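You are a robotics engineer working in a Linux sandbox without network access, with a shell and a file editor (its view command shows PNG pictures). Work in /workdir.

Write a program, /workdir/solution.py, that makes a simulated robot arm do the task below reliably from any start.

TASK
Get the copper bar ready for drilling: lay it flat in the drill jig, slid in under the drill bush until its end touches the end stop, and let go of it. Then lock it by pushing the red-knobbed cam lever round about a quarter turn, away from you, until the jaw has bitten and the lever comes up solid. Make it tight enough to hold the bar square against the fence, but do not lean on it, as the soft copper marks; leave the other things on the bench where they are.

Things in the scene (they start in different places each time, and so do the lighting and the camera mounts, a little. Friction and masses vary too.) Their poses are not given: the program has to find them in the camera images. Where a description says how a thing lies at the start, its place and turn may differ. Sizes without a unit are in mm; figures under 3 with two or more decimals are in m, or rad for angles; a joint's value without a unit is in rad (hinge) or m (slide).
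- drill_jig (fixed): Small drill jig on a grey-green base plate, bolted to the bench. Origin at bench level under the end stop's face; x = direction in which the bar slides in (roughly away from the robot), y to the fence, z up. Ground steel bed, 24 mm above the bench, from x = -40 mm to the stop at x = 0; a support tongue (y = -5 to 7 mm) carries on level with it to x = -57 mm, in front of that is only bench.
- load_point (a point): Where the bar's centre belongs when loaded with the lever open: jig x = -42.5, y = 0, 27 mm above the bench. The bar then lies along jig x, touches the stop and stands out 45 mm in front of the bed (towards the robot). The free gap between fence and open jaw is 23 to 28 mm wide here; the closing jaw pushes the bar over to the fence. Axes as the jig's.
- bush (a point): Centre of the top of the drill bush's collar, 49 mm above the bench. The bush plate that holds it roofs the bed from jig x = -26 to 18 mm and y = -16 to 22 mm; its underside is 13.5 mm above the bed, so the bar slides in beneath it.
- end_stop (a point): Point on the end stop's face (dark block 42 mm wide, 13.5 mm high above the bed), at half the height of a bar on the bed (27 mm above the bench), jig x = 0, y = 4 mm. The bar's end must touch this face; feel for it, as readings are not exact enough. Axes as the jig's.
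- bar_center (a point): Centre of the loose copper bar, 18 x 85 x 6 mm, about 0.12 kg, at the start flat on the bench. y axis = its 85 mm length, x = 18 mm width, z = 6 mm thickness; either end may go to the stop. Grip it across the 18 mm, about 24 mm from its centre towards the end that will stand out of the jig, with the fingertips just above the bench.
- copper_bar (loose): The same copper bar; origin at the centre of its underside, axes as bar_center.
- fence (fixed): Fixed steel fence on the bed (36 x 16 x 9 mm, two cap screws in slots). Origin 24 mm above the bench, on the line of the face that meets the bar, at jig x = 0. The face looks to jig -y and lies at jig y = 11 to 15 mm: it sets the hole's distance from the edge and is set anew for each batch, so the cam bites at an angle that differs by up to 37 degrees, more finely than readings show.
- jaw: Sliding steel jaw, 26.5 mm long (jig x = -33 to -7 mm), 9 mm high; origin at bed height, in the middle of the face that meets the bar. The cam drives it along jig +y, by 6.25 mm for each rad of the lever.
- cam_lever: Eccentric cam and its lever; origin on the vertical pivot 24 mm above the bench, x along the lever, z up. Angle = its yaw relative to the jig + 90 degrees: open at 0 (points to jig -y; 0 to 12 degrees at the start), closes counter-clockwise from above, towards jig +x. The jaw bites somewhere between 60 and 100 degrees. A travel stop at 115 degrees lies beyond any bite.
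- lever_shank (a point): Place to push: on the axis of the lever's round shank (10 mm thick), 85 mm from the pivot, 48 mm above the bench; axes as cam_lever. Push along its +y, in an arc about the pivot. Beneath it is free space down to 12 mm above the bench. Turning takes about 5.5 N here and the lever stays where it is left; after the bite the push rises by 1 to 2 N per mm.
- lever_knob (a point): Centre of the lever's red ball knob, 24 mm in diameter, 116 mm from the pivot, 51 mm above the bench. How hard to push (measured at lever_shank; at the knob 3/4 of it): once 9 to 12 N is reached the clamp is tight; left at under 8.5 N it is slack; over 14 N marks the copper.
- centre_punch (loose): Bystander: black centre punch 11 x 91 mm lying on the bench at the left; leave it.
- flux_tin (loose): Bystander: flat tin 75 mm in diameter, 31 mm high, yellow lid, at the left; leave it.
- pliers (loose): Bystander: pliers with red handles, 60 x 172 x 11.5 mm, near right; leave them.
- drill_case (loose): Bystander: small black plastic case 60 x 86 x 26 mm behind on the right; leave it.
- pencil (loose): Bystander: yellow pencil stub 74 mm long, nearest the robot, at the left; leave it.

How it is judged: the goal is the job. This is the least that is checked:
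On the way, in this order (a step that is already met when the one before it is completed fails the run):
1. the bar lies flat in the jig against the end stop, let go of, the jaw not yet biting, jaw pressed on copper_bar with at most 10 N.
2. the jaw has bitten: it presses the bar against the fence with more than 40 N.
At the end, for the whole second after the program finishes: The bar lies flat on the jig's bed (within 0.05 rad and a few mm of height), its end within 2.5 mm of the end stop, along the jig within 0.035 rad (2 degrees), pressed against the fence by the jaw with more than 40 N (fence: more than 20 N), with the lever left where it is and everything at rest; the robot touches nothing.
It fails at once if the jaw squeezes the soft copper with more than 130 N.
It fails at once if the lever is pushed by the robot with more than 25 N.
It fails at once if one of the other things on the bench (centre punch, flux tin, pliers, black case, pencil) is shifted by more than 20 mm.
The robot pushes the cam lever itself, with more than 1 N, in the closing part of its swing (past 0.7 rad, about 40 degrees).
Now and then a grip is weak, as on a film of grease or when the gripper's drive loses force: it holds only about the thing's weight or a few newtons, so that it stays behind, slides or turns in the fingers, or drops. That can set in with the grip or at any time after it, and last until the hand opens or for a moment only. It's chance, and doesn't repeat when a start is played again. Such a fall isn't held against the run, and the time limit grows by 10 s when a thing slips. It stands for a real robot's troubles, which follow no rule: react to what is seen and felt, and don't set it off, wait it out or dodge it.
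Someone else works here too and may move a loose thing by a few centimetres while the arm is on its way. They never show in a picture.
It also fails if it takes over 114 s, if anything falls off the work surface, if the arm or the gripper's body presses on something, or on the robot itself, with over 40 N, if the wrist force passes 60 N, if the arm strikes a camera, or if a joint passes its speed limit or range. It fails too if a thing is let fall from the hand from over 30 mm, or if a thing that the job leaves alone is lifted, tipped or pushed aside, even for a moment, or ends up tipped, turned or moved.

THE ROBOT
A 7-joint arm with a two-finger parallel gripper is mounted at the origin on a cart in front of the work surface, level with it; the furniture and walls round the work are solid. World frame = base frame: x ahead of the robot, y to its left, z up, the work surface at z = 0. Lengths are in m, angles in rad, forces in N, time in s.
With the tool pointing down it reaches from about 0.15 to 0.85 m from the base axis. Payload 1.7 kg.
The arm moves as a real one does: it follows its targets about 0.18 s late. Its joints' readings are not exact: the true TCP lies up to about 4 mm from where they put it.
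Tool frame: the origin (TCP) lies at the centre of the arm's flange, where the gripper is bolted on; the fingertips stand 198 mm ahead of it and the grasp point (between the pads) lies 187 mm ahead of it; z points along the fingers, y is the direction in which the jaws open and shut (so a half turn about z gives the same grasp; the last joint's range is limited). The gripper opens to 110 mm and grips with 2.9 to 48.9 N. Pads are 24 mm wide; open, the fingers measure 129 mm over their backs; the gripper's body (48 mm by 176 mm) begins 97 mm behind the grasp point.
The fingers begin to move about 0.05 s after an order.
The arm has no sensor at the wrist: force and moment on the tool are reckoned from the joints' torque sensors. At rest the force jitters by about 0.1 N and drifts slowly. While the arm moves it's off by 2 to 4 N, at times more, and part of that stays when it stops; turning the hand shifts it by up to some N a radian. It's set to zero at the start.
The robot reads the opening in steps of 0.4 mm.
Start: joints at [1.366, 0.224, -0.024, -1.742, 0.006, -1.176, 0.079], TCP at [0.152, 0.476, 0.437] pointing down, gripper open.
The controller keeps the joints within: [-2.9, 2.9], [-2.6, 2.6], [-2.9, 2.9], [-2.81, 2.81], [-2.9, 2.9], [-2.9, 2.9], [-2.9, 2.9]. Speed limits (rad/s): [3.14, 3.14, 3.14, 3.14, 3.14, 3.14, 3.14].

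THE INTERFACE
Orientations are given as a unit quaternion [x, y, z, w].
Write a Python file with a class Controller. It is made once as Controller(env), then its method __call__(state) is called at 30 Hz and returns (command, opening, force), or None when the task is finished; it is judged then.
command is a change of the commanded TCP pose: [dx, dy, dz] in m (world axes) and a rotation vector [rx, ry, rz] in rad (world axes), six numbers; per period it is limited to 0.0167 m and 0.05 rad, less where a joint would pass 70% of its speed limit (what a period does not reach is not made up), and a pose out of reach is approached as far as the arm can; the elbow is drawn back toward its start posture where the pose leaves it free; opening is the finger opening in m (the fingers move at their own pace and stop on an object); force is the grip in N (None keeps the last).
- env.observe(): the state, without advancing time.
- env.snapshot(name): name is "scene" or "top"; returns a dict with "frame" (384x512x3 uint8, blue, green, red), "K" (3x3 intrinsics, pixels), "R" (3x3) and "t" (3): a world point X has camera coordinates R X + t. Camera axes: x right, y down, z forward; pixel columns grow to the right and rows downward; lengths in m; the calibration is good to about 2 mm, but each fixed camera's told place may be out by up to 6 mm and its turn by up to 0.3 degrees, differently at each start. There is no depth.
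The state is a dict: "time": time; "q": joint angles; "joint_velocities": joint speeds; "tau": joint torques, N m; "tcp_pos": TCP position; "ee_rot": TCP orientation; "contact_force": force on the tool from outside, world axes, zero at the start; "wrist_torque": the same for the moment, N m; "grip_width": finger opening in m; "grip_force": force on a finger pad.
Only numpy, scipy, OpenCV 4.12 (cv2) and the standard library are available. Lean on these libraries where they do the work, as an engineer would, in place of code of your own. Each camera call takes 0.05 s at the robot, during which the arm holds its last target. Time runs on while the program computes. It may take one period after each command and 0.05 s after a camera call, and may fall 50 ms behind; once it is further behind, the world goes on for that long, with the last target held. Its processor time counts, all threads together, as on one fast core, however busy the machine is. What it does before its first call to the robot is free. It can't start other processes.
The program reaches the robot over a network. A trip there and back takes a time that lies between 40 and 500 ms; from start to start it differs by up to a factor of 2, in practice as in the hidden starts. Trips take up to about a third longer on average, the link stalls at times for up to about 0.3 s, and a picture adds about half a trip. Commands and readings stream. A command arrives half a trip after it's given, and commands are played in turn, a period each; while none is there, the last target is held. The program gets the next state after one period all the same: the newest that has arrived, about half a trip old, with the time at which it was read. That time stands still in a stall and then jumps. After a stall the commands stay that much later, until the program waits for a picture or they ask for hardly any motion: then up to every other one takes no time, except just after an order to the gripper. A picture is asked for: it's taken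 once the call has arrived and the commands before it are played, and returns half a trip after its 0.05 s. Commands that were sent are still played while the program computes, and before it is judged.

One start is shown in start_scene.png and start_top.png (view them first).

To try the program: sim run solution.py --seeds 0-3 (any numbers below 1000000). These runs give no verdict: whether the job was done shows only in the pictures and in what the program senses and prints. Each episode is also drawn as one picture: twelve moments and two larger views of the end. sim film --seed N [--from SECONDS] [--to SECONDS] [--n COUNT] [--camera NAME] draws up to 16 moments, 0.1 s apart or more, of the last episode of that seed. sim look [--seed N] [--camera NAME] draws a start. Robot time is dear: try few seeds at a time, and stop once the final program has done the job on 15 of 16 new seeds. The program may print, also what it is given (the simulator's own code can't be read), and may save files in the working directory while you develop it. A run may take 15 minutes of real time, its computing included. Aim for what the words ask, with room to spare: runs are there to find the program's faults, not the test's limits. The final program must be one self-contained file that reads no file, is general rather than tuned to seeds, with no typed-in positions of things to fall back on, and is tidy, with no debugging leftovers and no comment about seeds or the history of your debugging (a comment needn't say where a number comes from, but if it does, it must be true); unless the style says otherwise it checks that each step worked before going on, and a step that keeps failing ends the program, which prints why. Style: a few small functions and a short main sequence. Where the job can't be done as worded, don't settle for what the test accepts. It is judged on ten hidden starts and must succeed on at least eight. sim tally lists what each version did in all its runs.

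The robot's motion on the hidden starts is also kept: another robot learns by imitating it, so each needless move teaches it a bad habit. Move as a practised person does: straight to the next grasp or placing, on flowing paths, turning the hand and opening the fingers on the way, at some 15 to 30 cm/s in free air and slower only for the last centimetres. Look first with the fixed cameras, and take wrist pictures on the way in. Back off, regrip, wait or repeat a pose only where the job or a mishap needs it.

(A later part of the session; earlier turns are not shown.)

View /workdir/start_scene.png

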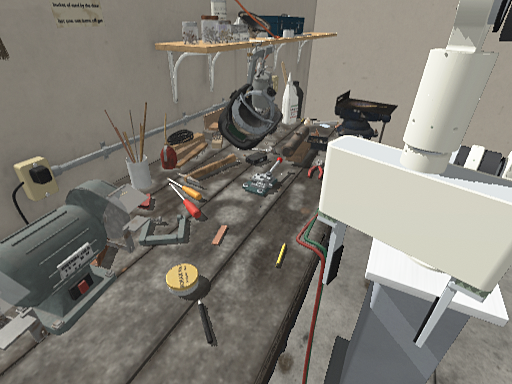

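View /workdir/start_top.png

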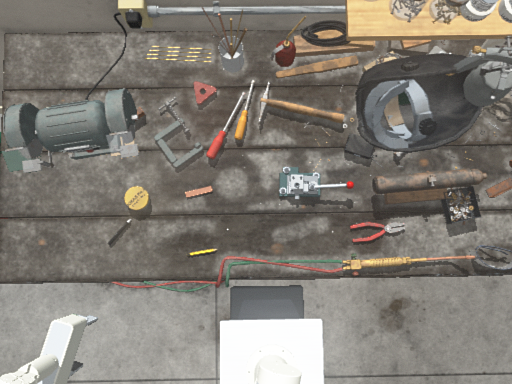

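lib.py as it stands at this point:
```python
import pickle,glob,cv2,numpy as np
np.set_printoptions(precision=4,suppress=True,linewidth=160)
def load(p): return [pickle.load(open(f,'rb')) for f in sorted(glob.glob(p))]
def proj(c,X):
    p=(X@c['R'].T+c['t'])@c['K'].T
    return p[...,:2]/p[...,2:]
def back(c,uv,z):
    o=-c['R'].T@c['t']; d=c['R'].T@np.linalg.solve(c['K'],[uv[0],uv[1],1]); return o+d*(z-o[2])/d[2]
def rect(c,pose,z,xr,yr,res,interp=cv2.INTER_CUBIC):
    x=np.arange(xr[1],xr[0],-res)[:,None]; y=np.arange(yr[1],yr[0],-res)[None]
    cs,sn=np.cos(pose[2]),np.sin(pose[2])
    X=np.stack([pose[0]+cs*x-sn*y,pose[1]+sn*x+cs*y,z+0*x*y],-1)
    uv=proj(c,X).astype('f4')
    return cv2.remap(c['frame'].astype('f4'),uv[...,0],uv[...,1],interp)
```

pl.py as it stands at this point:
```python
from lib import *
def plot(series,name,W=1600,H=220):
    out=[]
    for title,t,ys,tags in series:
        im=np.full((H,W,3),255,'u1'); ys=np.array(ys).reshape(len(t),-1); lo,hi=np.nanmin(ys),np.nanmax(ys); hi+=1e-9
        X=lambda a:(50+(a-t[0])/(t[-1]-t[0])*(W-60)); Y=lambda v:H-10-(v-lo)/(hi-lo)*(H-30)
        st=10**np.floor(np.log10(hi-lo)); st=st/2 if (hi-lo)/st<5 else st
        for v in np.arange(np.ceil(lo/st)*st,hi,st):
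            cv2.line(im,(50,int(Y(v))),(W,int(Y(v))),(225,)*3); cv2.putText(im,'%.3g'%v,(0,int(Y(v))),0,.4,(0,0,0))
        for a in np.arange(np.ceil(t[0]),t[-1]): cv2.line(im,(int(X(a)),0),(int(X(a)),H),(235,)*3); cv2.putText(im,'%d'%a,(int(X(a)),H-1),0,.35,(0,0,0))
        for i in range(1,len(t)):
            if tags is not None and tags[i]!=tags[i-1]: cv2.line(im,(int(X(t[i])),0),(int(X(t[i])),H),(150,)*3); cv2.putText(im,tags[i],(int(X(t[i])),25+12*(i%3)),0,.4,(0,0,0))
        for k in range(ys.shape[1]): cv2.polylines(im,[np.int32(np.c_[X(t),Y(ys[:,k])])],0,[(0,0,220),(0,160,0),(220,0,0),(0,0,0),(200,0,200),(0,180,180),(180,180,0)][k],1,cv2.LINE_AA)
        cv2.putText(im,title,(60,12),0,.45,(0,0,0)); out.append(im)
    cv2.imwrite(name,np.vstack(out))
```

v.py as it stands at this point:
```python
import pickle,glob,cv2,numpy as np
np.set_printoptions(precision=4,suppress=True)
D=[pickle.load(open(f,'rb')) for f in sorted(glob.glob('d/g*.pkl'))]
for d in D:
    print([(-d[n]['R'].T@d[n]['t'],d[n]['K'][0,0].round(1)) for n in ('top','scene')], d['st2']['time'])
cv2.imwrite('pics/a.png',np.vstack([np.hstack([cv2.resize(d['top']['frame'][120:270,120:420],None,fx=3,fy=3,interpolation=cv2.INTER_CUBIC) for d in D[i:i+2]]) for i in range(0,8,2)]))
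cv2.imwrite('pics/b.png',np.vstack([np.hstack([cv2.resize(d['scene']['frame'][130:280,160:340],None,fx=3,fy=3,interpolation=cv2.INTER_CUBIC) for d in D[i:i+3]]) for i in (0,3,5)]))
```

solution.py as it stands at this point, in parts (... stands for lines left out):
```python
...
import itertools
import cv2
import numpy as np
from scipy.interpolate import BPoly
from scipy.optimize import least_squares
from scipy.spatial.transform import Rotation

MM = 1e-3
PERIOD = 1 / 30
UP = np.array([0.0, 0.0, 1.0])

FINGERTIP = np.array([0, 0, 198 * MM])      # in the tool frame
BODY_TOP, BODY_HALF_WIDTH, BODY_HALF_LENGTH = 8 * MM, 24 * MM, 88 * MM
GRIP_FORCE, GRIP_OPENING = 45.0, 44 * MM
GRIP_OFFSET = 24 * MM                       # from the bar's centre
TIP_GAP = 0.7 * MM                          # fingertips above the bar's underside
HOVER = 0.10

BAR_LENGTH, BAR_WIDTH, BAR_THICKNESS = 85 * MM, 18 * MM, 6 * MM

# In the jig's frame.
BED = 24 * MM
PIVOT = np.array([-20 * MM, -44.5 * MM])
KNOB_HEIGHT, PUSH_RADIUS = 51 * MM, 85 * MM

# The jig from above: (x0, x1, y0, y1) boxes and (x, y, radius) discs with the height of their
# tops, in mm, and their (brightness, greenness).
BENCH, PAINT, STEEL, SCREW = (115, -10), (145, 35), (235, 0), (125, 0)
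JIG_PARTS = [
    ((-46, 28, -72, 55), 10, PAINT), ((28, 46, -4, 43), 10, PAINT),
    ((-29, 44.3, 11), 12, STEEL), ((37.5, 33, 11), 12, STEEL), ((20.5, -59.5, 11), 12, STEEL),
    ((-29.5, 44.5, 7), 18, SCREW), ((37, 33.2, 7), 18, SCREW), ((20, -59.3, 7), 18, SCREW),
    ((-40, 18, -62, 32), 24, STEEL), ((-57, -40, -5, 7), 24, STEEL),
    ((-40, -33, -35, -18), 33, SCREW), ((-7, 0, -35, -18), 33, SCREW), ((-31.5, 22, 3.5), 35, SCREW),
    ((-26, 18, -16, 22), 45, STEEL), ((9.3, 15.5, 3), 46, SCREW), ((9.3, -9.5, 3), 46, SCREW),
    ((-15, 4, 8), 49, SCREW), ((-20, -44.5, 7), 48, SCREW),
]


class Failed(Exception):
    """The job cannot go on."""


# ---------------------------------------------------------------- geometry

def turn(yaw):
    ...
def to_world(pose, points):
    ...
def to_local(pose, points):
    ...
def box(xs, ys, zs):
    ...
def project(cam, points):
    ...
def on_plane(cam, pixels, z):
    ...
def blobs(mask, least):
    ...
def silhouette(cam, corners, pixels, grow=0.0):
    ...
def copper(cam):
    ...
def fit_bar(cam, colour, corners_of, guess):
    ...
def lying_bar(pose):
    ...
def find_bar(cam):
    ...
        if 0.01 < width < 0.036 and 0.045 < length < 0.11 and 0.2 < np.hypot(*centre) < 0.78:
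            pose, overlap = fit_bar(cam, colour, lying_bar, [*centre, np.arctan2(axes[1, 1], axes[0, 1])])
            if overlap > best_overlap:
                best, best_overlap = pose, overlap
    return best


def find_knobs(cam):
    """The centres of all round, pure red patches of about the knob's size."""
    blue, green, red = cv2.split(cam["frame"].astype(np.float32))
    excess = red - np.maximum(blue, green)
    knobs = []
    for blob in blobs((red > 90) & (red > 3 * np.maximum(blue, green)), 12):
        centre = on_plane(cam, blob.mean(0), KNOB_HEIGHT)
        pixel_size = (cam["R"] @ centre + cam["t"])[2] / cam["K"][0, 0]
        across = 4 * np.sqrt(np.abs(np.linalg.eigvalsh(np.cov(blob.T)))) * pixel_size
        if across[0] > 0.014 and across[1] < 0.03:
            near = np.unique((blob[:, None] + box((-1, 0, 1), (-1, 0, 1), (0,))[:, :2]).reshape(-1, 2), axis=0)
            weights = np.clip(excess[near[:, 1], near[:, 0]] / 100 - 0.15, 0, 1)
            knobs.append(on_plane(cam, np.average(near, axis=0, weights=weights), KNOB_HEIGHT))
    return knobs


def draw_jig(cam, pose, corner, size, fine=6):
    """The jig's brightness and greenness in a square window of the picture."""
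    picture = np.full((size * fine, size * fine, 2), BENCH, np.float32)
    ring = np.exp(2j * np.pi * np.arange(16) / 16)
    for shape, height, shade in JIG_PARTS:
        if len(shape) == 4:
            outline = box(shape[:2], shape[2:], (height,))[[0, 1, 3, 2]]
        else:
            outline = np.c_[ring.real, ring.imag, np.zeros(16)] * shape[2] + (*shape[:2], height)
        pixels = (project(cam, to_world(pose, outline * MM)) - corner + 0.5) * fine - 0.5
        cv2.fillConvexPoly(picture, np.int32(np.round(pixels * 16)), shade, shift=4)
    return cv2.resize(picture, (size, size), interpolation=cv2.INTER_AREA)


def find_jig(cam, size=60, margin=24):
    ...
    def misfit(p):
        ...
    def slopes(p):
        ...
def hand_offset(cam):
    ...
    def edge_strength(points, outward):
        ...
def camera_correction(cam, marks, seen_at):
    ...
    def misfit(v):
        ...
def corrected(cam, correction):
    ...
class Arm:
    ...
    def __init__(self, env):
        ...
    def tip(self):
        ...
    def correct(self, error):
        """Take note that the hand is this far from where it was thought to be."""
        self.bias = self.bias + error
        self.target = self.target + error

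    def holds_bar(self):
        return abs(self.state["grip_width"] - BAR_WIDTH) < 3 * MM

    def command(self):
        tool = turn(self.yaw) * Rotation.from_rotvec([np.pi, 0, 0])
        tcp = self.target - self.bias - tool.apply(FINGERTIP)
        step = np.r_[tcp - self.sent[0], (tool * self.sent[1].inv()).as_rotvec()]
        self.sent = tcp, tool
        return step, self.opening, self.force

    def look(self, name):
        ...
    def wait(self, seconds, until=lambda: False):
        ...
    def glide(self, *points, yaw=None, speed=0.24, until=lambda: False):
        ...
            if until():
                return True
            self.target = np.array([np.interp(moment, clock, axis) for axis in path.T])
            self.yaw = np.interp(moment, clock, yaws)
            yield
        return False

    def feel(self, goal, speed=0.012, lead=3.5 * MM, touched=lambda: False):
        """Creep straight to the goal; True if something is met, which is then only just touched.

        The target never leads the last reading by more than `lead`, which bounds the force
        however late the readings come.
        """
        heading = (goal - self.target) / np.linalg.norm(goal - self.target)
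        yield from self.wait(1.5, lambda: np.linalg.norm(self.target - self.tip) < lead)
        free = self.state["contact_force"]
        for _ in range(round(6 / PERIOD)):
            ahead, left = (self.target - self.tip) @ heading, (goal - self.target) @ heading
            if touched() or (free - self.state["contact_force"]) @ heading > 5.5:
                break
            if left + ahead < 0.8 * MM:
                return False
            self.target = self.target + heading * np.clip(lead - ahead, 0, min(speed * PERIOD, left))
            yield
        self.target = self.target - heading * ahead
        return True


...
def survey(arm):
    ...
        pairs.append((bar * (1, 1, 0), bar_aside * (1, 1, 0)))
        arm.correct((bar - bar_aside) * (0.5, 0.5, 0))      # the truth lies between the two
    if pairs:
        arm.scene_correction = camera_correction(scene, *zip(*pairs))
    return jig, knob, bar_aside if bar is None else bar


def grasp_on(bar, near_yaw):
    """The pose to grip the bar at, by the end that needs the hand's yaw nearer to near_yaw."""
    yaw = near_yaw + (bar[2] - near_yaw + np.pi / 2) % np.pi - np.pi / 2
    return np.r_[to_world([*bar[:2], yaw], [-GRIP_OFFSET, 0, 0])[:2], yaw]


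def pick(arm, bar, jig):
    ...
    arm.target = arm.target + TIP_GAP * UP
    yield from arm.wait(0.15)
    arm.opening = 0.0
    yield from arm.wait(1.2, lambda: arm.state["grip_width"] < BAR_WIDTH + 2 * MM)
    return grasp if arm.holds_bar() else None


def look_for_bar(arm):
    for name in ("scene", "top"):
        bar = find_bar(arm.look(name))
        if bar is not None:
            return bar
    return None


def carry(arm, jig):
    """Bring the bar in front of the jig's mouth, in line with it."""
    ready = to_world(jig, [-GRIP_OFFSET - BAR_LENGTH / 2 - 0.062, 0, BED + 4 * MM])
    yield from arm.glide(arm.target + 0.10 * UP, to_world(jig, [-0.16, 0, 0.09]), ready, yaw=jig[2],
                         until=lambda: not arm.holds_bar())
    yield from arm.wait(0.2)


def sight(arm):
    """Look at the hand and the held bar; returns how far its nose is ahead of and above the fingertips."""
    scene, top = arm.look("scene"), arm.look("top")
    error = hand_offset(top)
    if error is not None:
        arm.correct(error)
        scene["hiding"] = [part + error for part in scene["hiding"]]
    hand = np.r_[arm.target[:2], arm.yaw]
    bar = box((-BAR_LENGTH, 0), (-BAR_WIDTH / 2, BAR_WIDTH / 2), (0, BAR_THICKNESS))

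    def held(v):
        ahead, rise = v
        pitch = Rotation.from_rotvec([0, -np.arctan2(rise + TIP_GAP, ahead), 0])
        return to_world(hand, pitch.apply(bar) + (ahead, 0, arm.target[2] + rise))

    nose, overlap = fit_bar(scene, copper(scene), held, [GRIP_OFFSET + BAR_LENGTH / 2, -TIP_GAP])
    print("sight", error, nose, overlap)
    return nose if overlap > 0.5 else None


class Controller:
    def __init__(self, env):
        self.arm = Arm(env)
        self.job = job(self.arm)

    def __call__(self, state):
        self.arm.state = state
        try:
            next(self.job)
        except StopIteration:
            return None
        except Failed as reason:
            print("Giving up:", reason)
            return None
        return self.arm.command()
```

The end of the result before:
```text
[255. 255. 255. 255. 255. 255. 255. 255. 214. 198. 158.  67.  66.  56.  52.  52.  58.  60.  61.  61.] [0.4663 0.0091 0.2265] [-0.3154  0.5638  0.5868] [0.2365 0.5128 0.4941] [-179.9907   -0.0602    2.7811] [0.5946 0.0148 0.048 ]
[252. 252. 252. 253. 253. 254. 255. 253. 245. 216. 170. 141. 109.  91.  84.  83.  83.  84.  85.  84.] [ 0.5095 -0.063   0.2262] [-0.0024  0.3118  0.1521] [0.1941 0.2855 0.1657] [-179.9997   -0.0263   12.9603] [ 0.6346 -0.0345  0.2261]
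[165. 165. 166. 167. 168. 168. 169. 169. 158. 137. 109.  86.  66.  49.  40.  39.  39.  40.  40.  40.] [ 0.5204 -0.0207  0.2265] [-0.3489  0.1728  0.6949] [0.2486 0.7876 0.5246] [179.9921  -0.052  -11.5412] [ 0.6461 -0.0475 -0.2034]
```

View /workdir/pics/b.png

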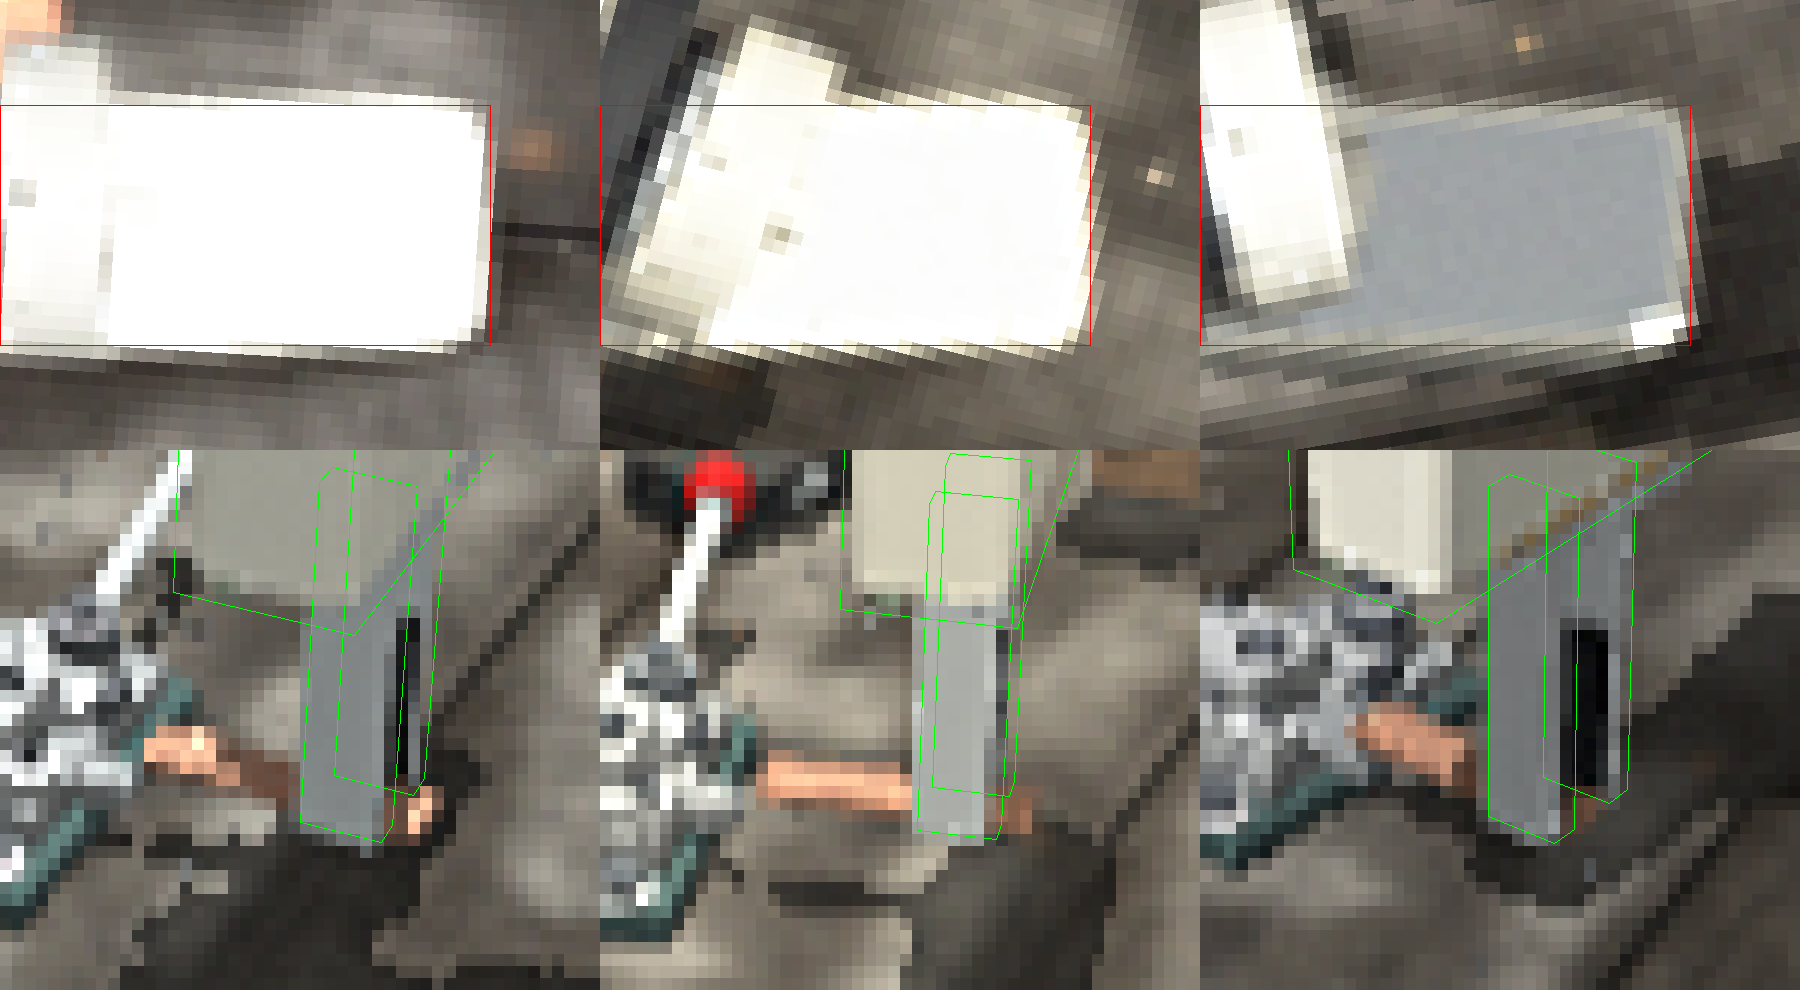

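```bash
cd /workdir; python - <<'E'
s=open('solution.py').read()
a=s.index("def find_knobs"); b=s.index("def draw_jig")
s=s[:a]+'''def find_knobs(cam, fine=6):
    """The centres of all round, pure red patches of about the knob's size."""
    blue, green, red = cv2.split(cam["frame"].astype(np.float32))
    excess = red - np.maximum(blue, green)
    knobs = []
    for blob in blobs((red > 90) & (red > 3 * np.maximum(blue, green)), 12):
        middle = blob.mean(0)
        pixel_size = (cam["R"] @ on_plane(cam, middle, KNOB_HEIGHT) + cam["t"])[2] / cam["K"][0, 0]
        across = 4 * np.sqrt(np.abs(np.linalg.eigvalsh(np.cov(blob.T)))) * pixel_size
        if across[0] > 0.014 and across[1] < 0.03:
            patch = cv2.resize(cv2.getRectSubPix(excess, (13, 13), middle.round()), None, fx=fine, fy=fine)
            centre, _ = cv2.minEnclosingCircle(cv2.findNonZero(np.uint8(patch > 0.4 * patch.max())))
            knobs.append(on_plane(cam, middle.round() + (np.array(centre) + 0.5) / fine - 6.5, KNOB_HEIGHT))
    return knobs


'''+s[b:]
a=s.index("def grasp_on"); b=s.index("class Controller")
s=s[:a]+'''def look_for_bar(arm):
    """The pose of the bar on the bench, from whichever camera sees it, or None."""
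    for name in ("scene", "top"):
        bar = find_bar(arm.look(name))
        if bar is not None:
            return bar
    return None


def grasp_on(bar, near_yaw):
    """The hand's pose for gripping the bar, by the end that keeps its yaw nearer to near_yaw."""
    yaw = near_yaw + (bar[2] - near_yaw + np.pi / 2) % np.pi - np.pi / 2
    return np.r_[to_world([*bar[:2], yaw], [-GRIP_OFFSET, 0, 0])[:2], yaw]


def close_on_bar(arm):
    arm.opening, arm.force = 0.0, GRIP_FORCE
    yield from arm.wait(1.2, lambda: arm.state["grip_width"] < BAR_WIDTH + 2 * MM)
    yield from arm.wait(0.1)
    if not arm.holds_bar():
        raise Mishap("the fingers missed the bar")


def let_go(arm):
    arm.opening = LEVER_OPENING
    yield from arm.wait(1.2, lambda: arm.state["grip_width"] > BAR_WIDTH + 3 * MM)


def pick(arm, jig, bar, opening):
    """Grip the bar, looking again on the way in as it may have been moved; returns the grasp."""
    grasp = grasp_on(bar, (arm.yaw + jig[2]) / 2)
    arm.opening = opening
    above = to_world(grasp, HOVER * UP)
    yield from arm.glide(arm.target, above + 0.03 * UP, above, yaw=grasp[2])
    bar = look_for_bar(arm)
    if bar is None:
        raise Mishap("the bar is out of sight")
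    grasp = grasp_on(bar, grasp[2])
    yield from arm.glide(*to_world(grasp, np.outer((60, 50, 5), MM * UP)), yaw=grasp[2], speed=0.16,
                         until=arm.pad_touched)
    met = arm.pad_touched() or (yield from arm.feel(to_world(grasp, -6 * MM * UP), 0.012, 3.5 * MM, arm.pad_touched))
    if not met or arm.tip[2] > 4.8 * MM:
        raise Mishap("the fingers did not come down on the bench")
    arm.correct(-arm.target[2] * UP)
    arm.target = arm.target + TIP_GAP * UP
    yield from arm.wait(0.15)
    yield from close_on_bar(arm)
    return grasp


def carry(arm, jig):
    """Bring the bar in front of the jig's mouth, in line with it."""
    ready = to_world(jig, [-NOSE - 62 * MM, 0, BED + ENTRY_CLEARANCE])
    dropped = yield from arm.glide(arm.target + 0.11 * UP, to_world(jig, [-0.16, 0, 0.09]), ready, yaw=jig[2],
                                   until=lambda: not arm.holds_bar())
    yield from arm.wait(0.2)
    if dropped:
        raise Mishap("the bar dropped")


def sight(arm):
    """Correct the hand's place by the top picture; returns how far ahead of the grip the bar ends."""
    scene, top = arm.look("scene"), arm.look("top")
    error = hand_offset(top)
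    if error is not None:
        arm.correct(error)
        scene["hiding"] = [part + error for part in scene["hiding"]]
    bar = box((-BAR_LENGTH, 0), (-BAR_WIDTH / 2, BAR_WIDTH / 2), (0, BAR_THICKNESS))

    def held(values):
        nose, droop = values
        pitched = Rotation.from_rotvec([0, np.arctan2(droop, nose), 0]).apply(bar)
        return to_world([*arm.target[:2], arm.yaw], pitched + (nose, 0, arm.target[2] - TIP_GAP - droop))

    (nose, droop), overlap = fit_bar(scene, copper(scene), held, [NOSE, 0])
    if overlap < 0.5 or abs(droop) > 3.5 * MM or abs(nose - NOSE) > 14 * MM:
        raise Mishap("the bar has slipped in the fingers")
    return nose


def shortfall(arm, jig):
    """How far the bar on the jig's bed is seen to lie from the end stop, and how well it fits that (0 to 1)."""
    scene = arm.look("scene")
    scene["hiding"].append(to_world(jig, box((-0.038, 0.018), (-0.016, 0.032), (BED, 0.045))))
    (short,), overlap = fit_bar(
        scene, copper(scene), lambda v: lying_bar([*to_world(jig, [-BAR_LENGTH / 2 - v[0], 0, 0])[:2], jig[2]]) + BED * UP, [0.0])
    return short, overlap


def slide_in(arm, jig, nose):
    """Slide the held bar between fence and jaw until it meets the end stop."""
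    def at(x, y, clearance=ENTRY_CLEARANCE):
        return to_world(jig, [x - nose, y, BED + clearance])

    side = None
    for step in (0, 3.5 * MM, -3.5 * MM):
        y = GAP_MIDDLE + step * (side or 0)
        yield from arm.glide(at(-50 * MM, y), at(-44 * MM, y), speed=0.06)
        met = yield from arm.feel(at(7 * MM, y, TIP_GAP + 0.5 * MM), 0.02, 7 * MM, lambda: not arm.holds_bar())
        reached = to_local(jig, arm.target)[0] + nose
        if not arm.holds_bar():
            raise Mishap("the bar dropped")
        if reached > -7 * MM and (met or shortfall(arm, jig)[0] < 10 * MM):
            return
        if not met:
            break
        side = side or (-1 if reached < -35 * MM else 1)        # the fence begins before the jaw does
    yield from arm.glide(at(-62 * MM, y), speed=0.06)
    raise Mishap("the bar does not go in")


def put_back(arm, grasp):
    """Lay the held bar where it came from, drawing the hand back so that a hanging bar comes down flat."""
    yield from arm.glide(arm.target + 0.11 * UP, to_world(grasp, [0.06, 0, 0.13]), to_world(grasp, [0, 0, 0.05]),
                         to_world(grasp, 3 * MM * UP), yaw=grasp[2], speed=0.18)


def find_again(arm):
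    """Open the hand, rise, and look for the bar, moving towards the robot while the arm hides it."""
    arm.opening = GRIP_OPENING
    yield from arm.wait(0.4)
    yield from arm.glide(arm.target + max(HOVER - arm.target[2], 0.01) * UP)
    for _ in range(3):
        bar = look_for_bar(arm)
        if bar is not None:
            return bar
        yield from arm.glide(arm.target * (0.88, 0.88, 1) + 0.05 * UP)
    raise Failed("the bar is not to be found on the bench")


def lever_grip(jig, angle, height=LEVER_GRIP_HEIGHT):
    """Fingertip place and yaw that put the shank midway between the pads, the lever being at this angle.

    The hand is turned a little back so that a pad's outer edge does the pushing, at a known radius.
    """
    lever = np.r_[to_world(jig, [*PIVOT, 0])[:2], jig[2] + angle - np.pi / 2]
    return to_world(lever, [PUSH_RADIUS - PAD_WIDTH / 2, 0, height]), lever[2] - 0.1


def lever_angle(jig, point):
    x, y = to_local(jig, point)[:2] - PIVOT
    return np.arctan2(x, -y)


def hop(arm, place, yaw):
    """Go up and over the jig, and straight down to a place."""
    yield from arm.glide(arm.target + 0.09 * UP, place + 0.08 * UP, place + 0.05 * UP, place, yaw=yaw)


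def load(arm, jig, bar, angle):
    """Put the bar in the jig and go on to the lever, from where the bar is checked."""
    for attempt in range(ATTEMPTS):
        grasp = None
        try:
            grasp = yield from pick(arm, jig, bar, GRIP_OPENING + attempt * 4 * MM)
            yield from carry(arm, jig)
            yield from slide_in(arm, jig, sight(arm))
            yield from leave_seated(arm, jig, angle)
            return
        except Mishap as mishap:
            print(f"Attempt {attempt + 1}: {mishap}")
            if grasp is not None and arm.holds_bar():
                yield from put_back(arm, grasp)
            bar = yield from find_again(arm)
    raise Failed("the bar could not be loaded")


def leave_seated(arm, jig, angle):
    """Let go and straddle the lever; if the bar is then seen short of the stop, push it home again."""
    for _ in range(2):
        yield from let_go(arm)
        yield from hop(arm, *lever_grip(jig, angle))
        short, overlap = shortfall(arm, jig)
        if overlap < 0.45:
            raise Mishap("the bar is not in the jig")
        if short < 3.5 * MM:
            return
        yield from hop(arm, to_world(jig, [-NOSE - short, GAP_MIDDLE, BED + 1.5 * MM]), jig[2])
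        yield from close_on_bar(arm)
        yield from arm.feel(to_world(jig, [7 * MM - NOSE, GAP_MIDDLE, BED + 1.5 * MM]), 0.02, 7 * MM)
    raise Failed("the bar does not stay at the end stop")


def lock(arm, jig, angle):
    """Swing the lever round with one pad until it is tight, then draw the fingers off it.

    The gripper reports, and is set to, the mean force of its two pads, which is half of a push on one.
    Set so, the finger gives way like a torque wrench, and late readings cannot overtighten the clamp.
    """
    radius = PUSH_RADIUS - PAD_WIDTH / 2
    for _ in range(ATTEMPTS):
        arm.force, speed = PUSH_LIMIT / 2, 0.0
        for _ in range(round(12 / PERIOD)):
            push, width = 2 * arm.state["grip_force"], arm.state["grip_width"]
            hand = lever_angle(jig, arm.tip)
            shank = hand - (width - SHANK_THICKNESS) / 2 / PUSH_RADIUS
            if push > PUSH_TIGHT or width > LEVER_OPENING + 12 * MM or shank > LAST_BITE:
                break
            wanted = np.interp(angle, np.radians([50, 70]), [0.09, 0.028]) * np.interp(push, [7, 10], [1, 0.25])
            speed = min(wanted, speed + 0.3 * PERIOD)
            if (angle - hand) * radius < 0.6 * speed + 8 * MM:
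                angle += speed * PERIOD / radius
            arm.target, arm.yaw = lever_grip(jig, angle)
            yield
        yield from arm.wait(0.3)
        push, width = 2 * arm.state["grip_force"], arm.state["grip_width"]
        angle = lever_angle(jig, arm.tip) - (width - SHANK_THICKNESS) / 2 / PUSH_RADIUS
        place, yaw = lever_grip(jig, angle)
        yield from arm.glide(place, yaw=yaw, speed=0.08)
        if angle > LAST_BITE or (push > PUSH_TIGHT and angle > FIRST_BITE):
            break
    yield from arm.wait(0.8, lambda: not arm.pad_touched())
    yield from arm.glide(place + 0.06 * UP)
    yield from arm.wait(0.3)
    if not (push > PUSH_TIGHT and FIRST_BITE < angle < LAST_BITE):
        raise Failed(f"the jaw did not bite ({push:.1f} N at {np.degrees(angle):.0f} degrees)")
    print(f"Locked with {push:.1f} N at {np.degrees(angle):.0f} degrees")


def job(arm):
    jig, knob, bar = survey(arm)
    angle = lever_angle(jig, knob)
    yield from load(arm, jig, bar, angle)
    yield from lock(arm, jig, angle)


'''+s[b:]
s=s.replace('''GRIP_FORCE, GRIP_OPENING = 45.0, 44 * MM
GRIP_OFFSET = 24 * MM                       # from the bar's centre
TIP_GAP = 0.7 * MM                          # fingertips above the bar's underside
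HOVER = 0.10

BAR_LENGTH, BAR_WIDTH, BAR_THICKNESS = 85 * MM, 18 * MM, 6 * MM
''','''PAD_WIDTH = 24 * MM
ATTEMPTS = 4

BAR_LENGTH, BAR_WIDTH, BAR_THICKNESS = 85 * MM, 18 * MM, 6 * MM
GRIP_FORCE, GRIP_OPENING = 45.0, 42 * MM
GRIP_OFFSET = 24 * MM                       # from the bar's centre
NOSE = GRIP_OFFSET + BAR_LENGTH / 2         # from the grip to the end that goes in
TIP_GAP = 0.7 * MM                          # fingertips above the bar's underside
HOVER = 0.09                                # fingertip height for a last look at the bar
''')
s=s.replace('''PIVOT = np.array([-20 * MM, -44.5 * MM])
KNOB_HEIGHT, PUSH_RADIUS = 51 * MM, 85 * MM
''','''GAP_MIDDLE = -0.5 * MM                      # y that best clears both the open jaw and any fence setting
ENTRY_CLEARANCE = 4.5 * MM                  # fingertips above the bed as the bar goes in
PIVOT = np.array([-19.5 * MM, -44 * MM])
KNOB_HEIGHT, PUSH_RADIUS, SHANK_THICKNESS = 51 * MM, 85 * MM, 10 * MM
LEVER_OPENING, LEVER_GRIP_HEIGHT = 26 * MM, 38 * MM
PUSH_TIGHT, PUSH_LIMIT = 10.0, 10.6         # N on the shank
FIRST_BITE, LAST_BITE = np.radians([52, 111])
''')
s=s.replace('''class Failed(Exception):''','''class Mishap(Exception):
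    """A step went wrong and is worth another try."""


class Failed(Exception):''')
s=s.replace('''    def command(self):''','''    def pad_touched(self):
        return self.state["grip_force"] > 0.5

    def command(self):''')
s=s.replace("def feel(self, goal, speed=0.012, lead=3.5 * MM, touched","def feel(self, goal, speed, lead, touched")
open('solution.py','w').write(s)
E
cat > x3.py <<'E'
RUN='e3'
_ho=hand_offset; _fb=fit_bar; _si=slide_in; _pick=pick
def hand_offset(c):
    r=_ho(c); print('offset',None if r is None else (1e3*r).round(1)); return r
def fit_bar(cam,col,f,g):
    r=_fb(cam,col,f,g)
    if len(g)<3: print('fit',(1e3*r[0]).round(1),round(r[1],2))
    return r
def pick(arm,*a):
    r=yield from _pick(arm,*a); print('bias',(1e3*arm.bias).round(1),round(arm.state['time'],1)); return r
def slide_in(arm,jig,nose):
    yield from _si(arm,jig,nose); print('stop',(1e3*(to_local(jig,arm.target)+[nose,0,0])).round(1),round(arm.state['time'],1))
    if PROBE:
        at=lambda x,y: to_world(jig,[x-nose,y,BED+.003])
        yield from arm.glide(at(-.028,0),speed=.05); out=[]
        for s in (1,-1):
            yield from arm.wait(.8)
            yield from arm.feel(at(-.028,s*.011),.012,.002); out.append(to_local(jig,arm.target)[1]*1e3-s*.6)
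            yield from arm.glide(at(-.028,(out[-1]-s*3)*MM))
        print('FENCE,JAW',np.round(out,1),'err',round(out[1]+4.5-6.25*lever_angle(jig,INFO['knob']),1))
        yield from arm.feel(at(.007,(out[1]+3)*MM)-.002*UP,.02,.007)
E
python - <<'E'
import sys; sys.path.insert(0,'/workdir')
from lib import *
for f,tm in (('d/e2_6461.pkl',2.4),('d/e2_5946.pkl',1.7)):
    e=pickle.load(open('/workdir/'+f,'rb')); L=e['log']; t=[l['time'] for l in L]; tip=np.array([l['tip'] for l in L])
    i=np.searchsorted(t,tm); h=e['pics'][2]; print(tip[i],h['target'],h['st']['time'])
E
(cat solution.py; echo PROBE=1; cat x3.py wrap.py) > dev.py; sim run dev.py --seeds 4-9
```

```text
[0.3657 0.4181 0.1584] [0.4662 0.3916 0.1   ] 3.25
[0.2638 0.4077 0.1964] [0.4492 0.2978 0.1   ] 2.9083
seed 4: ran (28.01 s, 0.11 s of it while the program computed)
  peaks (forces smoothed over 0.04 s; joint_speed as a share of its limit): {'wrist_N': 25.22, 'joint_speed': 0.31}
  printed:
    bias [-2.1  1.9 -0.5] 5.4
    offset [-2.  -1.1 -0. ]
    fit [65.9  1.8] 0.71
    stop [-0.1 -0.5 25.7] 11.5
    FENCE,JAW [ 2.1 -5.6] err -1.7
    fit [0.] 0.84
    Locked with 11.3 N at 79 degrees
    d/e3_5260.pkl
seed 5: ran (35.65 s, 0.09 s of it while the program computed)
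  peaks (forces smoothed over 0.04 s; joint_speed as a share of its limit): {'wrist_N': 21.91, 'joint_speed': 0.31}
  printed:
    bias [-3.8  0.5 -0.6] 5.3
    offset [ 5.4 -1.6  0. ]
    fit [56.1 17.5] 0.53
    Attempt 1: the bar has slipped in the fingers
    bias [ 1.6 -1.1 -0.6] 14.6
    offset [-0.  -0.2 -0. ]
    fit [61.5  1.8] 0.54
    stop [-5.6 -0.5 26. ] 20.1
    FENCE,JAW [ 2.6 -4.7] err -0.7
    fit [0.1] 0.55
    Locked with 11.1 N at 79 degrees
    d/e3_5327.pkl
seed 6: ran (41.06 s, 0.11 s of it while the program computed)
  peaks (forces smoothed over 0.04 s; joint_speed as a share of its limit): {'wrist_N': 23.92, 'joint_speed': 0.32}
  printed:
    bias [-3.1  0.3 -0.7] 5.9
    offset [ 4.8 -3.8  0. ]
    fit [70.7  7.9] 0.84
    Attempt 1: the bar has slipped in the fingers
    bias [ 1.7 -3.5 -0.7] 16.3
    offset [0.3 0.5 0. ]
    fit [64.7 -0.4] 0.84
    stop [-0.3 -0.5 25.7] 22.9
    FENCE,JAW [ 3.8 -5.8] err -1.3
    fit [0.6] 0.82
    Locked with 11.4 N at 89 degrees
    d/e3_4765.pkl
seed 7: ran (29.28 s, 0.1 s of it while the program computed)
  peaks (forces smoothed over 0.04 s; joint_speed as a share of its limit): {'wrist_N': 30.57, 'joint_speed': 0.33}
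  printed:
    bias [ 3.4 -1.5 -0.5] 5.5
    offset [ 0.9 -0.9  0. ]
    fit [63.3  0.9] 0.72
    stop [-0.3 -0.5 25.7] 11.5
    FENCE,JAW [ 3.3 -5.9] err -1.7
    fit [0.7] 0.74
    Locked with 11.4 N at 97 degrees
    d/e3_6459.pkl
seed 8: ran (44.35 s, 0.1 s of it while the program computed)
  peaks (forces smoothed over 0.04 s; joint_speed as a share of its limit): {'wrist_N': 25.26, 'joint_speed': 0.32}; upsets: ['copper_bar was moved 16 mm at 2.0 s']
  printed:
    bias [-2.2  1.2 -0.7] 5.5
    offset [ 3.7 -4.8  0. ]
    fit [62.8  8.5] 0.8
    Attempt 1: the bar has slipped in the fingers
    bias [ 1.5 -3.6 -0.7] 15.4
    Attempt 2: the bar dropped
    bias [ 1.5 -3.6 -0.7] 21.3
    offset [-0.1  0.5  0. ]
    fit [65.4  1.3] 0.83
    stop [-2.2 -0.5 25.8] 27.4
    FENCE,JAW [ 3.1 -5.1] err -0.8
    fit [-1.2] 0.76
    Locked with 11.6 N at 80 degrees
    d/e3_5663.pkl
seed 9: ran (29.52 s, 0.1 s of it while the program computed)
  peaks (forces smoothed over 0.04 s; joint_speed as a share of its limit): {'wrist_N': 29.26, 'joint_speed': 0.32}; upsets: ['copper_bar was moved 22 mm at 2.2 s']
  printed:
    bias [ 5.8  0.2 -0.6] 5.6
    offset [2.9 0.9 0. ]
    fit [62.8 -1.3] 0.79
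    stop [-2.1 -0.5 25.8] 11.4
    FENCE,JAW [ 5.1 -4.8] err -0.3
    fit [0.6] 0.8
    Locked with 11.4 N at 100 degrees
    d/e3_5080.pkl
seed 4 drawn, picture: /workdir/pics/film_19_4.png
seed 5 drawn, picture: /workdir/pics/film_19_5.png
seed 6 drawn, picture: /workdir/pics/film_19_6.png
seed 7 drawn, picture: /workdir/pics/film_19_7.png
seed 8 drawn, picture: /workdir/pics/film_19_8.png
seed 9 drawn, picture: /workdir/pics/film_19_9.png
6 run
```

```bash
cd /workdir; cat > t9.py <<'E'
from pl import *
import solution as S,sys
r=[];SS=[]
for e in load(sys.argv[1]):
    for p in [p for p in e['pics'] if p['tag']=='sight' and p['name']=='scene']:
        u=proj(p,p['target']+[.02,0,.0]).astype(int); o=u-[22,15]
        cr=lambda f:cv2.resize(f[o[1]:o[1]+32,o[0]:o[0]+44],None,fx=8,fy=8,interpolation=0)
        im=np.vstack([cr(p['frame']),cv2.cvtColor(cr(np.uint8(255*S.copper(p))),8)]); cv2.putText(im,'%d %.1f'%(e['jig'][0]*1e4,p['st']['time']),(5,20),0,.6,(0,255,255)); r.append(im)
    L=e['log']; t=np.array([l['time'] for l in L])
    SS.append(('%d gripF,width,z'%(e['jig'][0]*1e4),t,[(l['grip_force'],min(50,l['grip_width']*1e3),min(50,l['tip'][2]*500),np.linalg.norm(l['contact_force'])) for l in L],[l['tag'].split('.')[1] if l['tag'].count('.') else l['tag'] for l in L]))
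while len(r)%5: r.append(r[0]*0)
cv2.imwrite('pics/b.png',np.vstack([np.hstack(r[i:i+5]) for i in range(0,len(r),5)])); plot(SS,'pics/a.png',H=250 if len(SS)<8 else 1900//len(SS))
E
python t9.py 'd/e3*'
```

View /workdir/pics/b.png

View /workdir/pics/a.png

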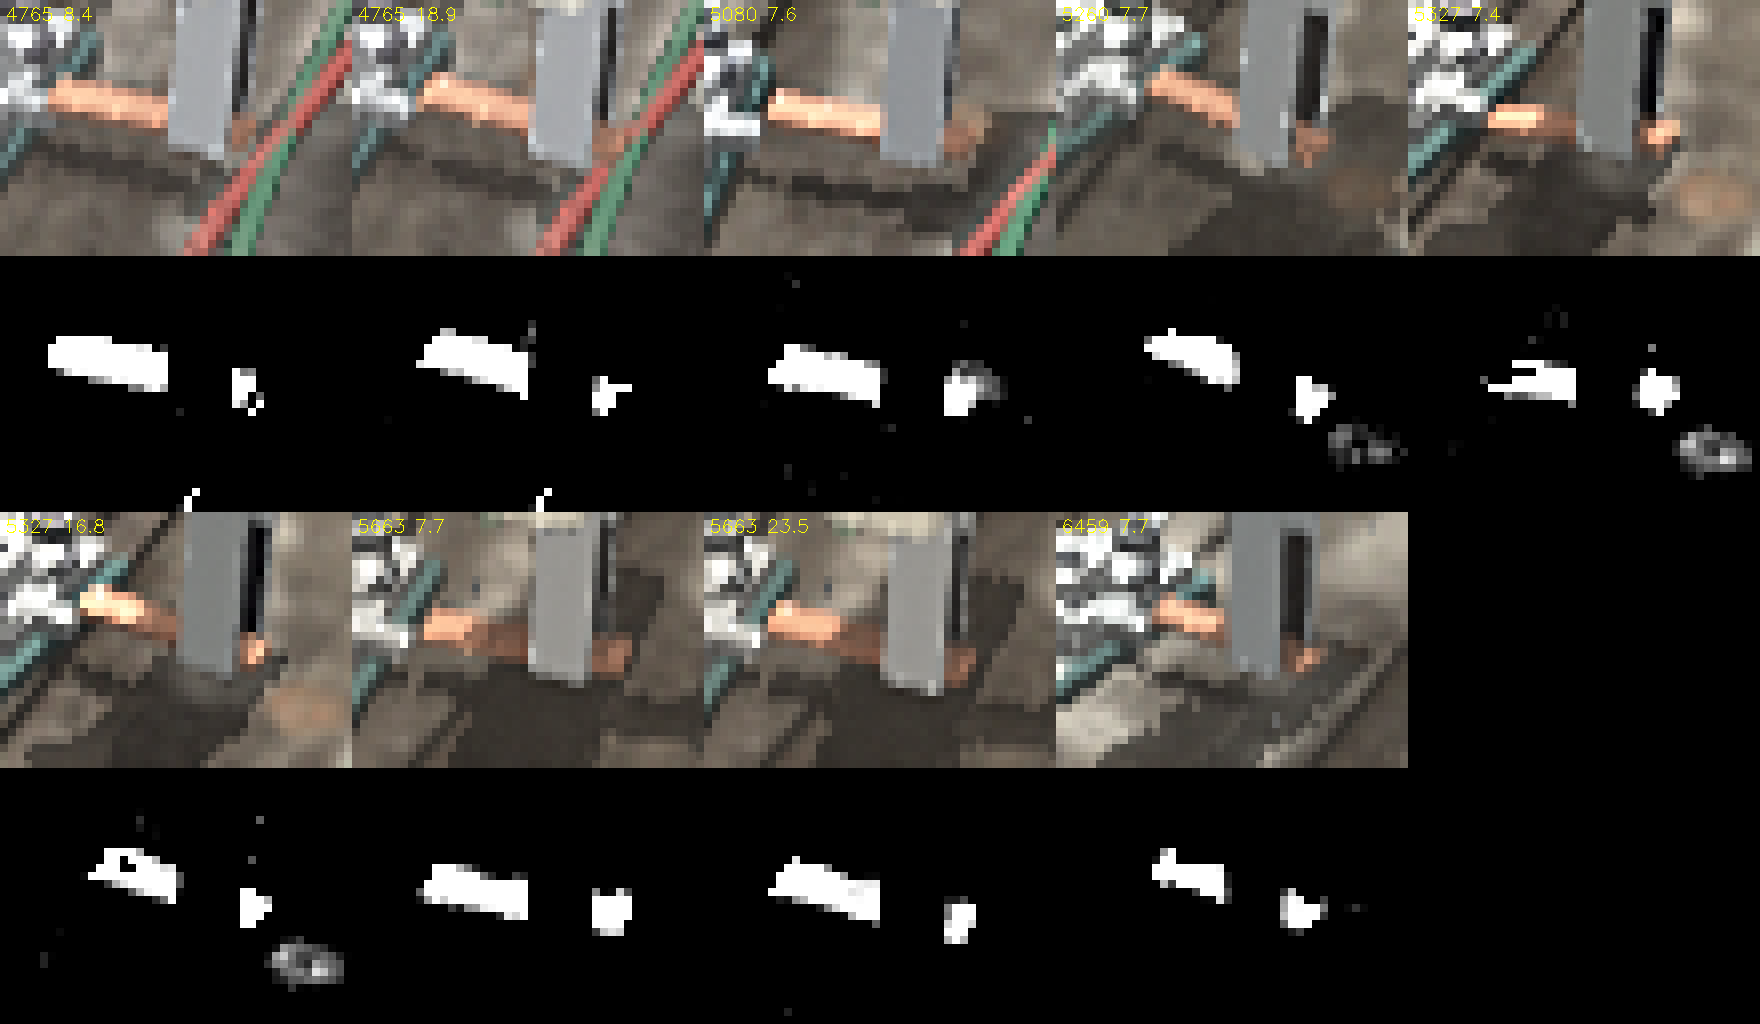

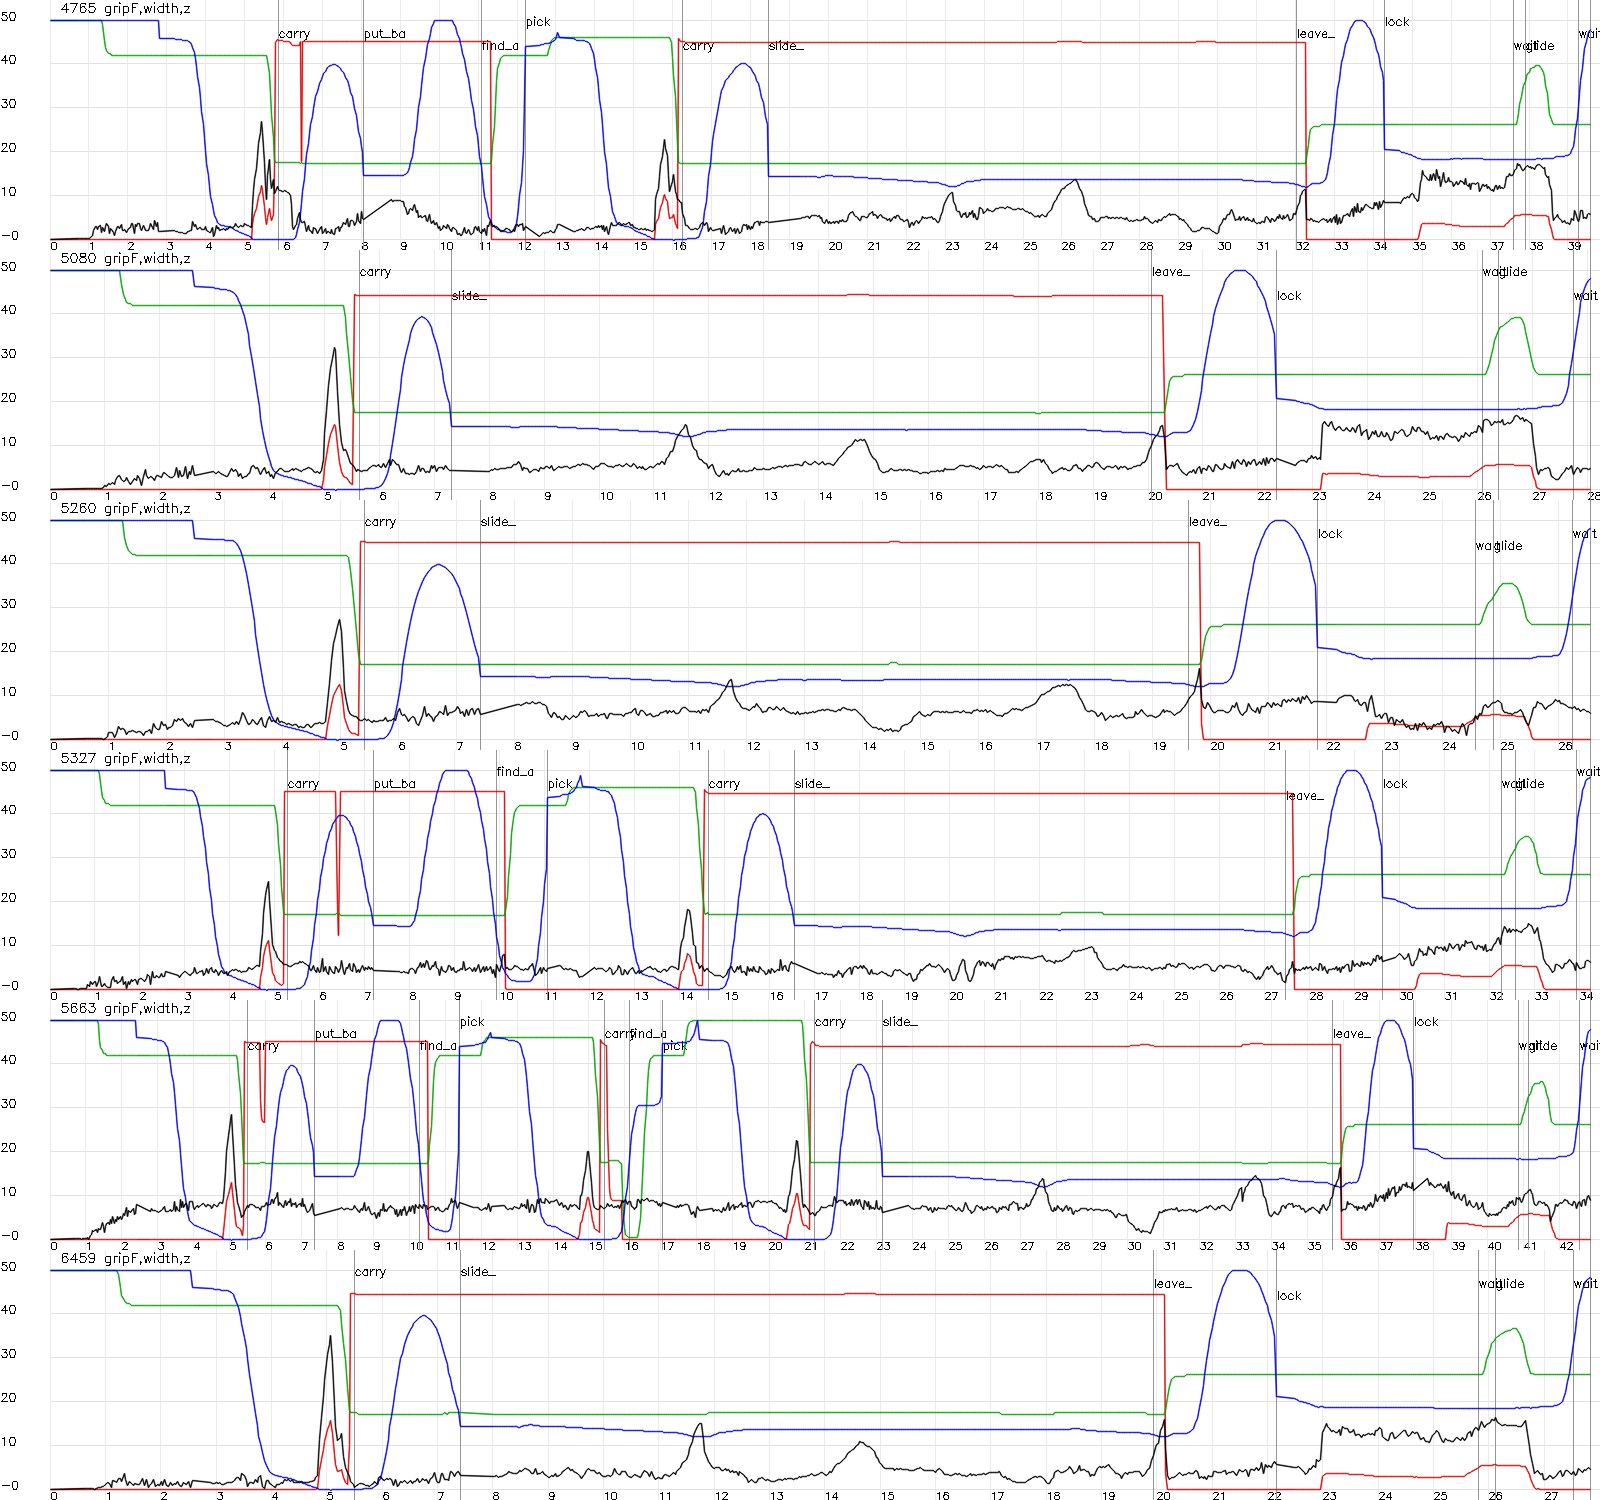

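```bash
cd /workdir; python - <<'E'
from lib import *
e=pickle.load(open('d/e3_5327.pkl','rb'))
p=[p for p in e['pics'] if p['tag']=='sight' and p['name']=='scene'][1]
u=proj(p,p['target']+[.02,0,.0]).astype(int); o=u-[22,15]
for c in range(3): print(p['frame'][o[1]+9:o[1]+17,o[0]+8:o[0]+22,c])
e=pickle.load(open('d/e3_5080.pkl','rb'))
for l in e['log']:
    if 6.7<l['time']<8.2: print(round(l['time'],3),l['tag'],l['cmd'],l['tip'])
print([(p['name'],p['st']['time']) for p in e['pics']])
E
```

```text
[[ 88  77  96 162 223 123  50  43  59  64  74  85  96 105]
 [ 65  81 185 187 247 181 143 143 119  82  75  87  93 100]
 [177  98 200 207 209 197 199 203 184 159  95  93  85  78]
 [255 121  72 168 178 163 181 214 209 175 112  95  85  74]
 [246 130  43  36  43  76 122 180 168 101 108  89  88  88]
 [ 98  81  28  38  67  69  67  55  63  78  91  81  87  86]
 [ 87  47  40  67  75  84  94  87  72  68  61  61  68  66]
 [ 42  38  67  77  80  88  91  86  84  91  92  83  86  46]]
[[ 89  76  92 184 244 145  56  46  67  74  85  97 107 118]
 [ 65  79 228 232 255 224 178 176 147  97  87  97 106 113]
 [180 103 252 251 248 239 241 245 229 198 114 107  98  87]
 [255 129  94 216 223 202 229 253 249 218 138 116 102  88]
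 [251 133  50  44  52  95 156 223 208 124 133 110 109 110]
 [ 99  83  29  41  75  78  75  62  78  95 110 100 107 108]
 [ 86  48  43  76  84  96 104  97  82  78  70  78  85  83]
 [ 43  41  76  89  92  98 104  96  93  99 103  96  97  56]]
[[ 88  72  70 212 255 198  69  44  71  80  91 107 117 129]
 [ 61  55 255 255 255 255 247 247 209 121  91 106 112 122]
 [170  92 255 255 255 255 255 255 255 255 151 134 109  93]
 [255 139 142 255 255 255 255 255 255 255 193 159 130 113]
 [249 134  58  67  70 142 229 255 255 178 182 149 151 154]
 [ 98  81  24  42  85  92  94  80 113 137 154 138 146 152]
 [ 85  48  48  85  96 104 112 107  98  98  91 108 123 124]
 [ 43  44  85 101 103 110 113 106 100 109 113 112 117  78]]
6.708 load.carry.glide [0.3705 0.0634 0.0605] [0.3814 0.1719 0.078 ]
6.742 load.carry.glide [0.3711 0.0557 0.0559] [0.38   0.1624 0.0785]
6.775 load.carry.glide [0.3722 0.0493 0.0508] [0.3788 0.1529 0.0787]
6.808 load.carry.glide [0.3737 0.0444 0.0455] [0.3777 0.1433 0.0785]
6.842 load.carry.glide [0.3754 0.0413 0.0405] [0.3767 0.1337 0.078 ]
6.875 load.carry.glide [0.3771 0.0397 0.0362] [0.3758 0.1241 0.077 ]
6.908 load.carry.glide [0.3786 0.039  0.0329] [0.375  0.1146 0.0757]
6.942 load.carry.glide [0.3796 0.0389 0.0307] [0.3743 0.1052 0.0738]
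6.975 load.carry.glide [0.3803 0.0389 0.0294] [0.3738 0.0961 0.0716]
7.008 load.carry.glide [0.3806 0.0389 0.0288] [0.3736 0.0872 0.069 ]
7.042 load.carry.glide [0.3807 0.0389 0.0286] [0.3736 0.0787 0.0659]
7.075 load.carry.glide [0.3807 0.0389 0.0285] [0.3739 0.0709 0.0623]
7.108 load.carry.wait [0.3807 0.0389 0.0285] [0.3744 0.0637 0.0582]
7.142 load.carry.wait [0.3807 0.0389 0.0285] [0.3751 0.0573 0.054 ]
7.175 load.carry.wait [0.3807 0.0389 0.0285] [0.376  0.052  0.0497]
7.208 load.carry.wait [0.3807 0.0389 0.0285] [0.3769 0.048  0.0457]
7.242 load.carry.wait [0.3807 0.0389 0.0285] [0.3777 0.0451 0.042 ]
7.275 load.carry.wait [0.3807 0.0389 0.0285] [0.3785 0.0431 0.039 ]
7.308 load.slide_.slide_.glide [0.3836 0.0398 0.0285] [0.3839 0.0402 0.0289]
7.967 load.slide_.slide_.glide [0.3837 0.0398 0.0285] [0.3839 0.0402 0.0288]
8.0 load.slide_.slide_.glide [0.3839 0.0398 0.0285] [0.3839 0.0402 0.0288]
8.033 load.slide_.slide_.glide [0.3842 0.0398 0.0285] [0.3838 0.0401 0.0288]
8.067 load.slide_.slide_.glide [0.3848 0.0398 0.0285] [0.3839 0.0401 0.0288]
8.1 load.slide_.slide_.glide [0.3857 0.0399 0.0285] [0.3839 0.04   0.0288]
8.133 load.slide_.slide_.glide [0.3868 0.04   0.0285] [0.3838 0.04   0.0288]
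8.167 load.slide_.slide_.glide [0.3883 0.0401 0.0285] [0.3838 0.04   0.0287]
[('top', 0.225), ('scene', 0.5333), ('scene', 2.9417), ('scene', 7.6167), ('top', 7.9333), ('scene', 22.65)]
```

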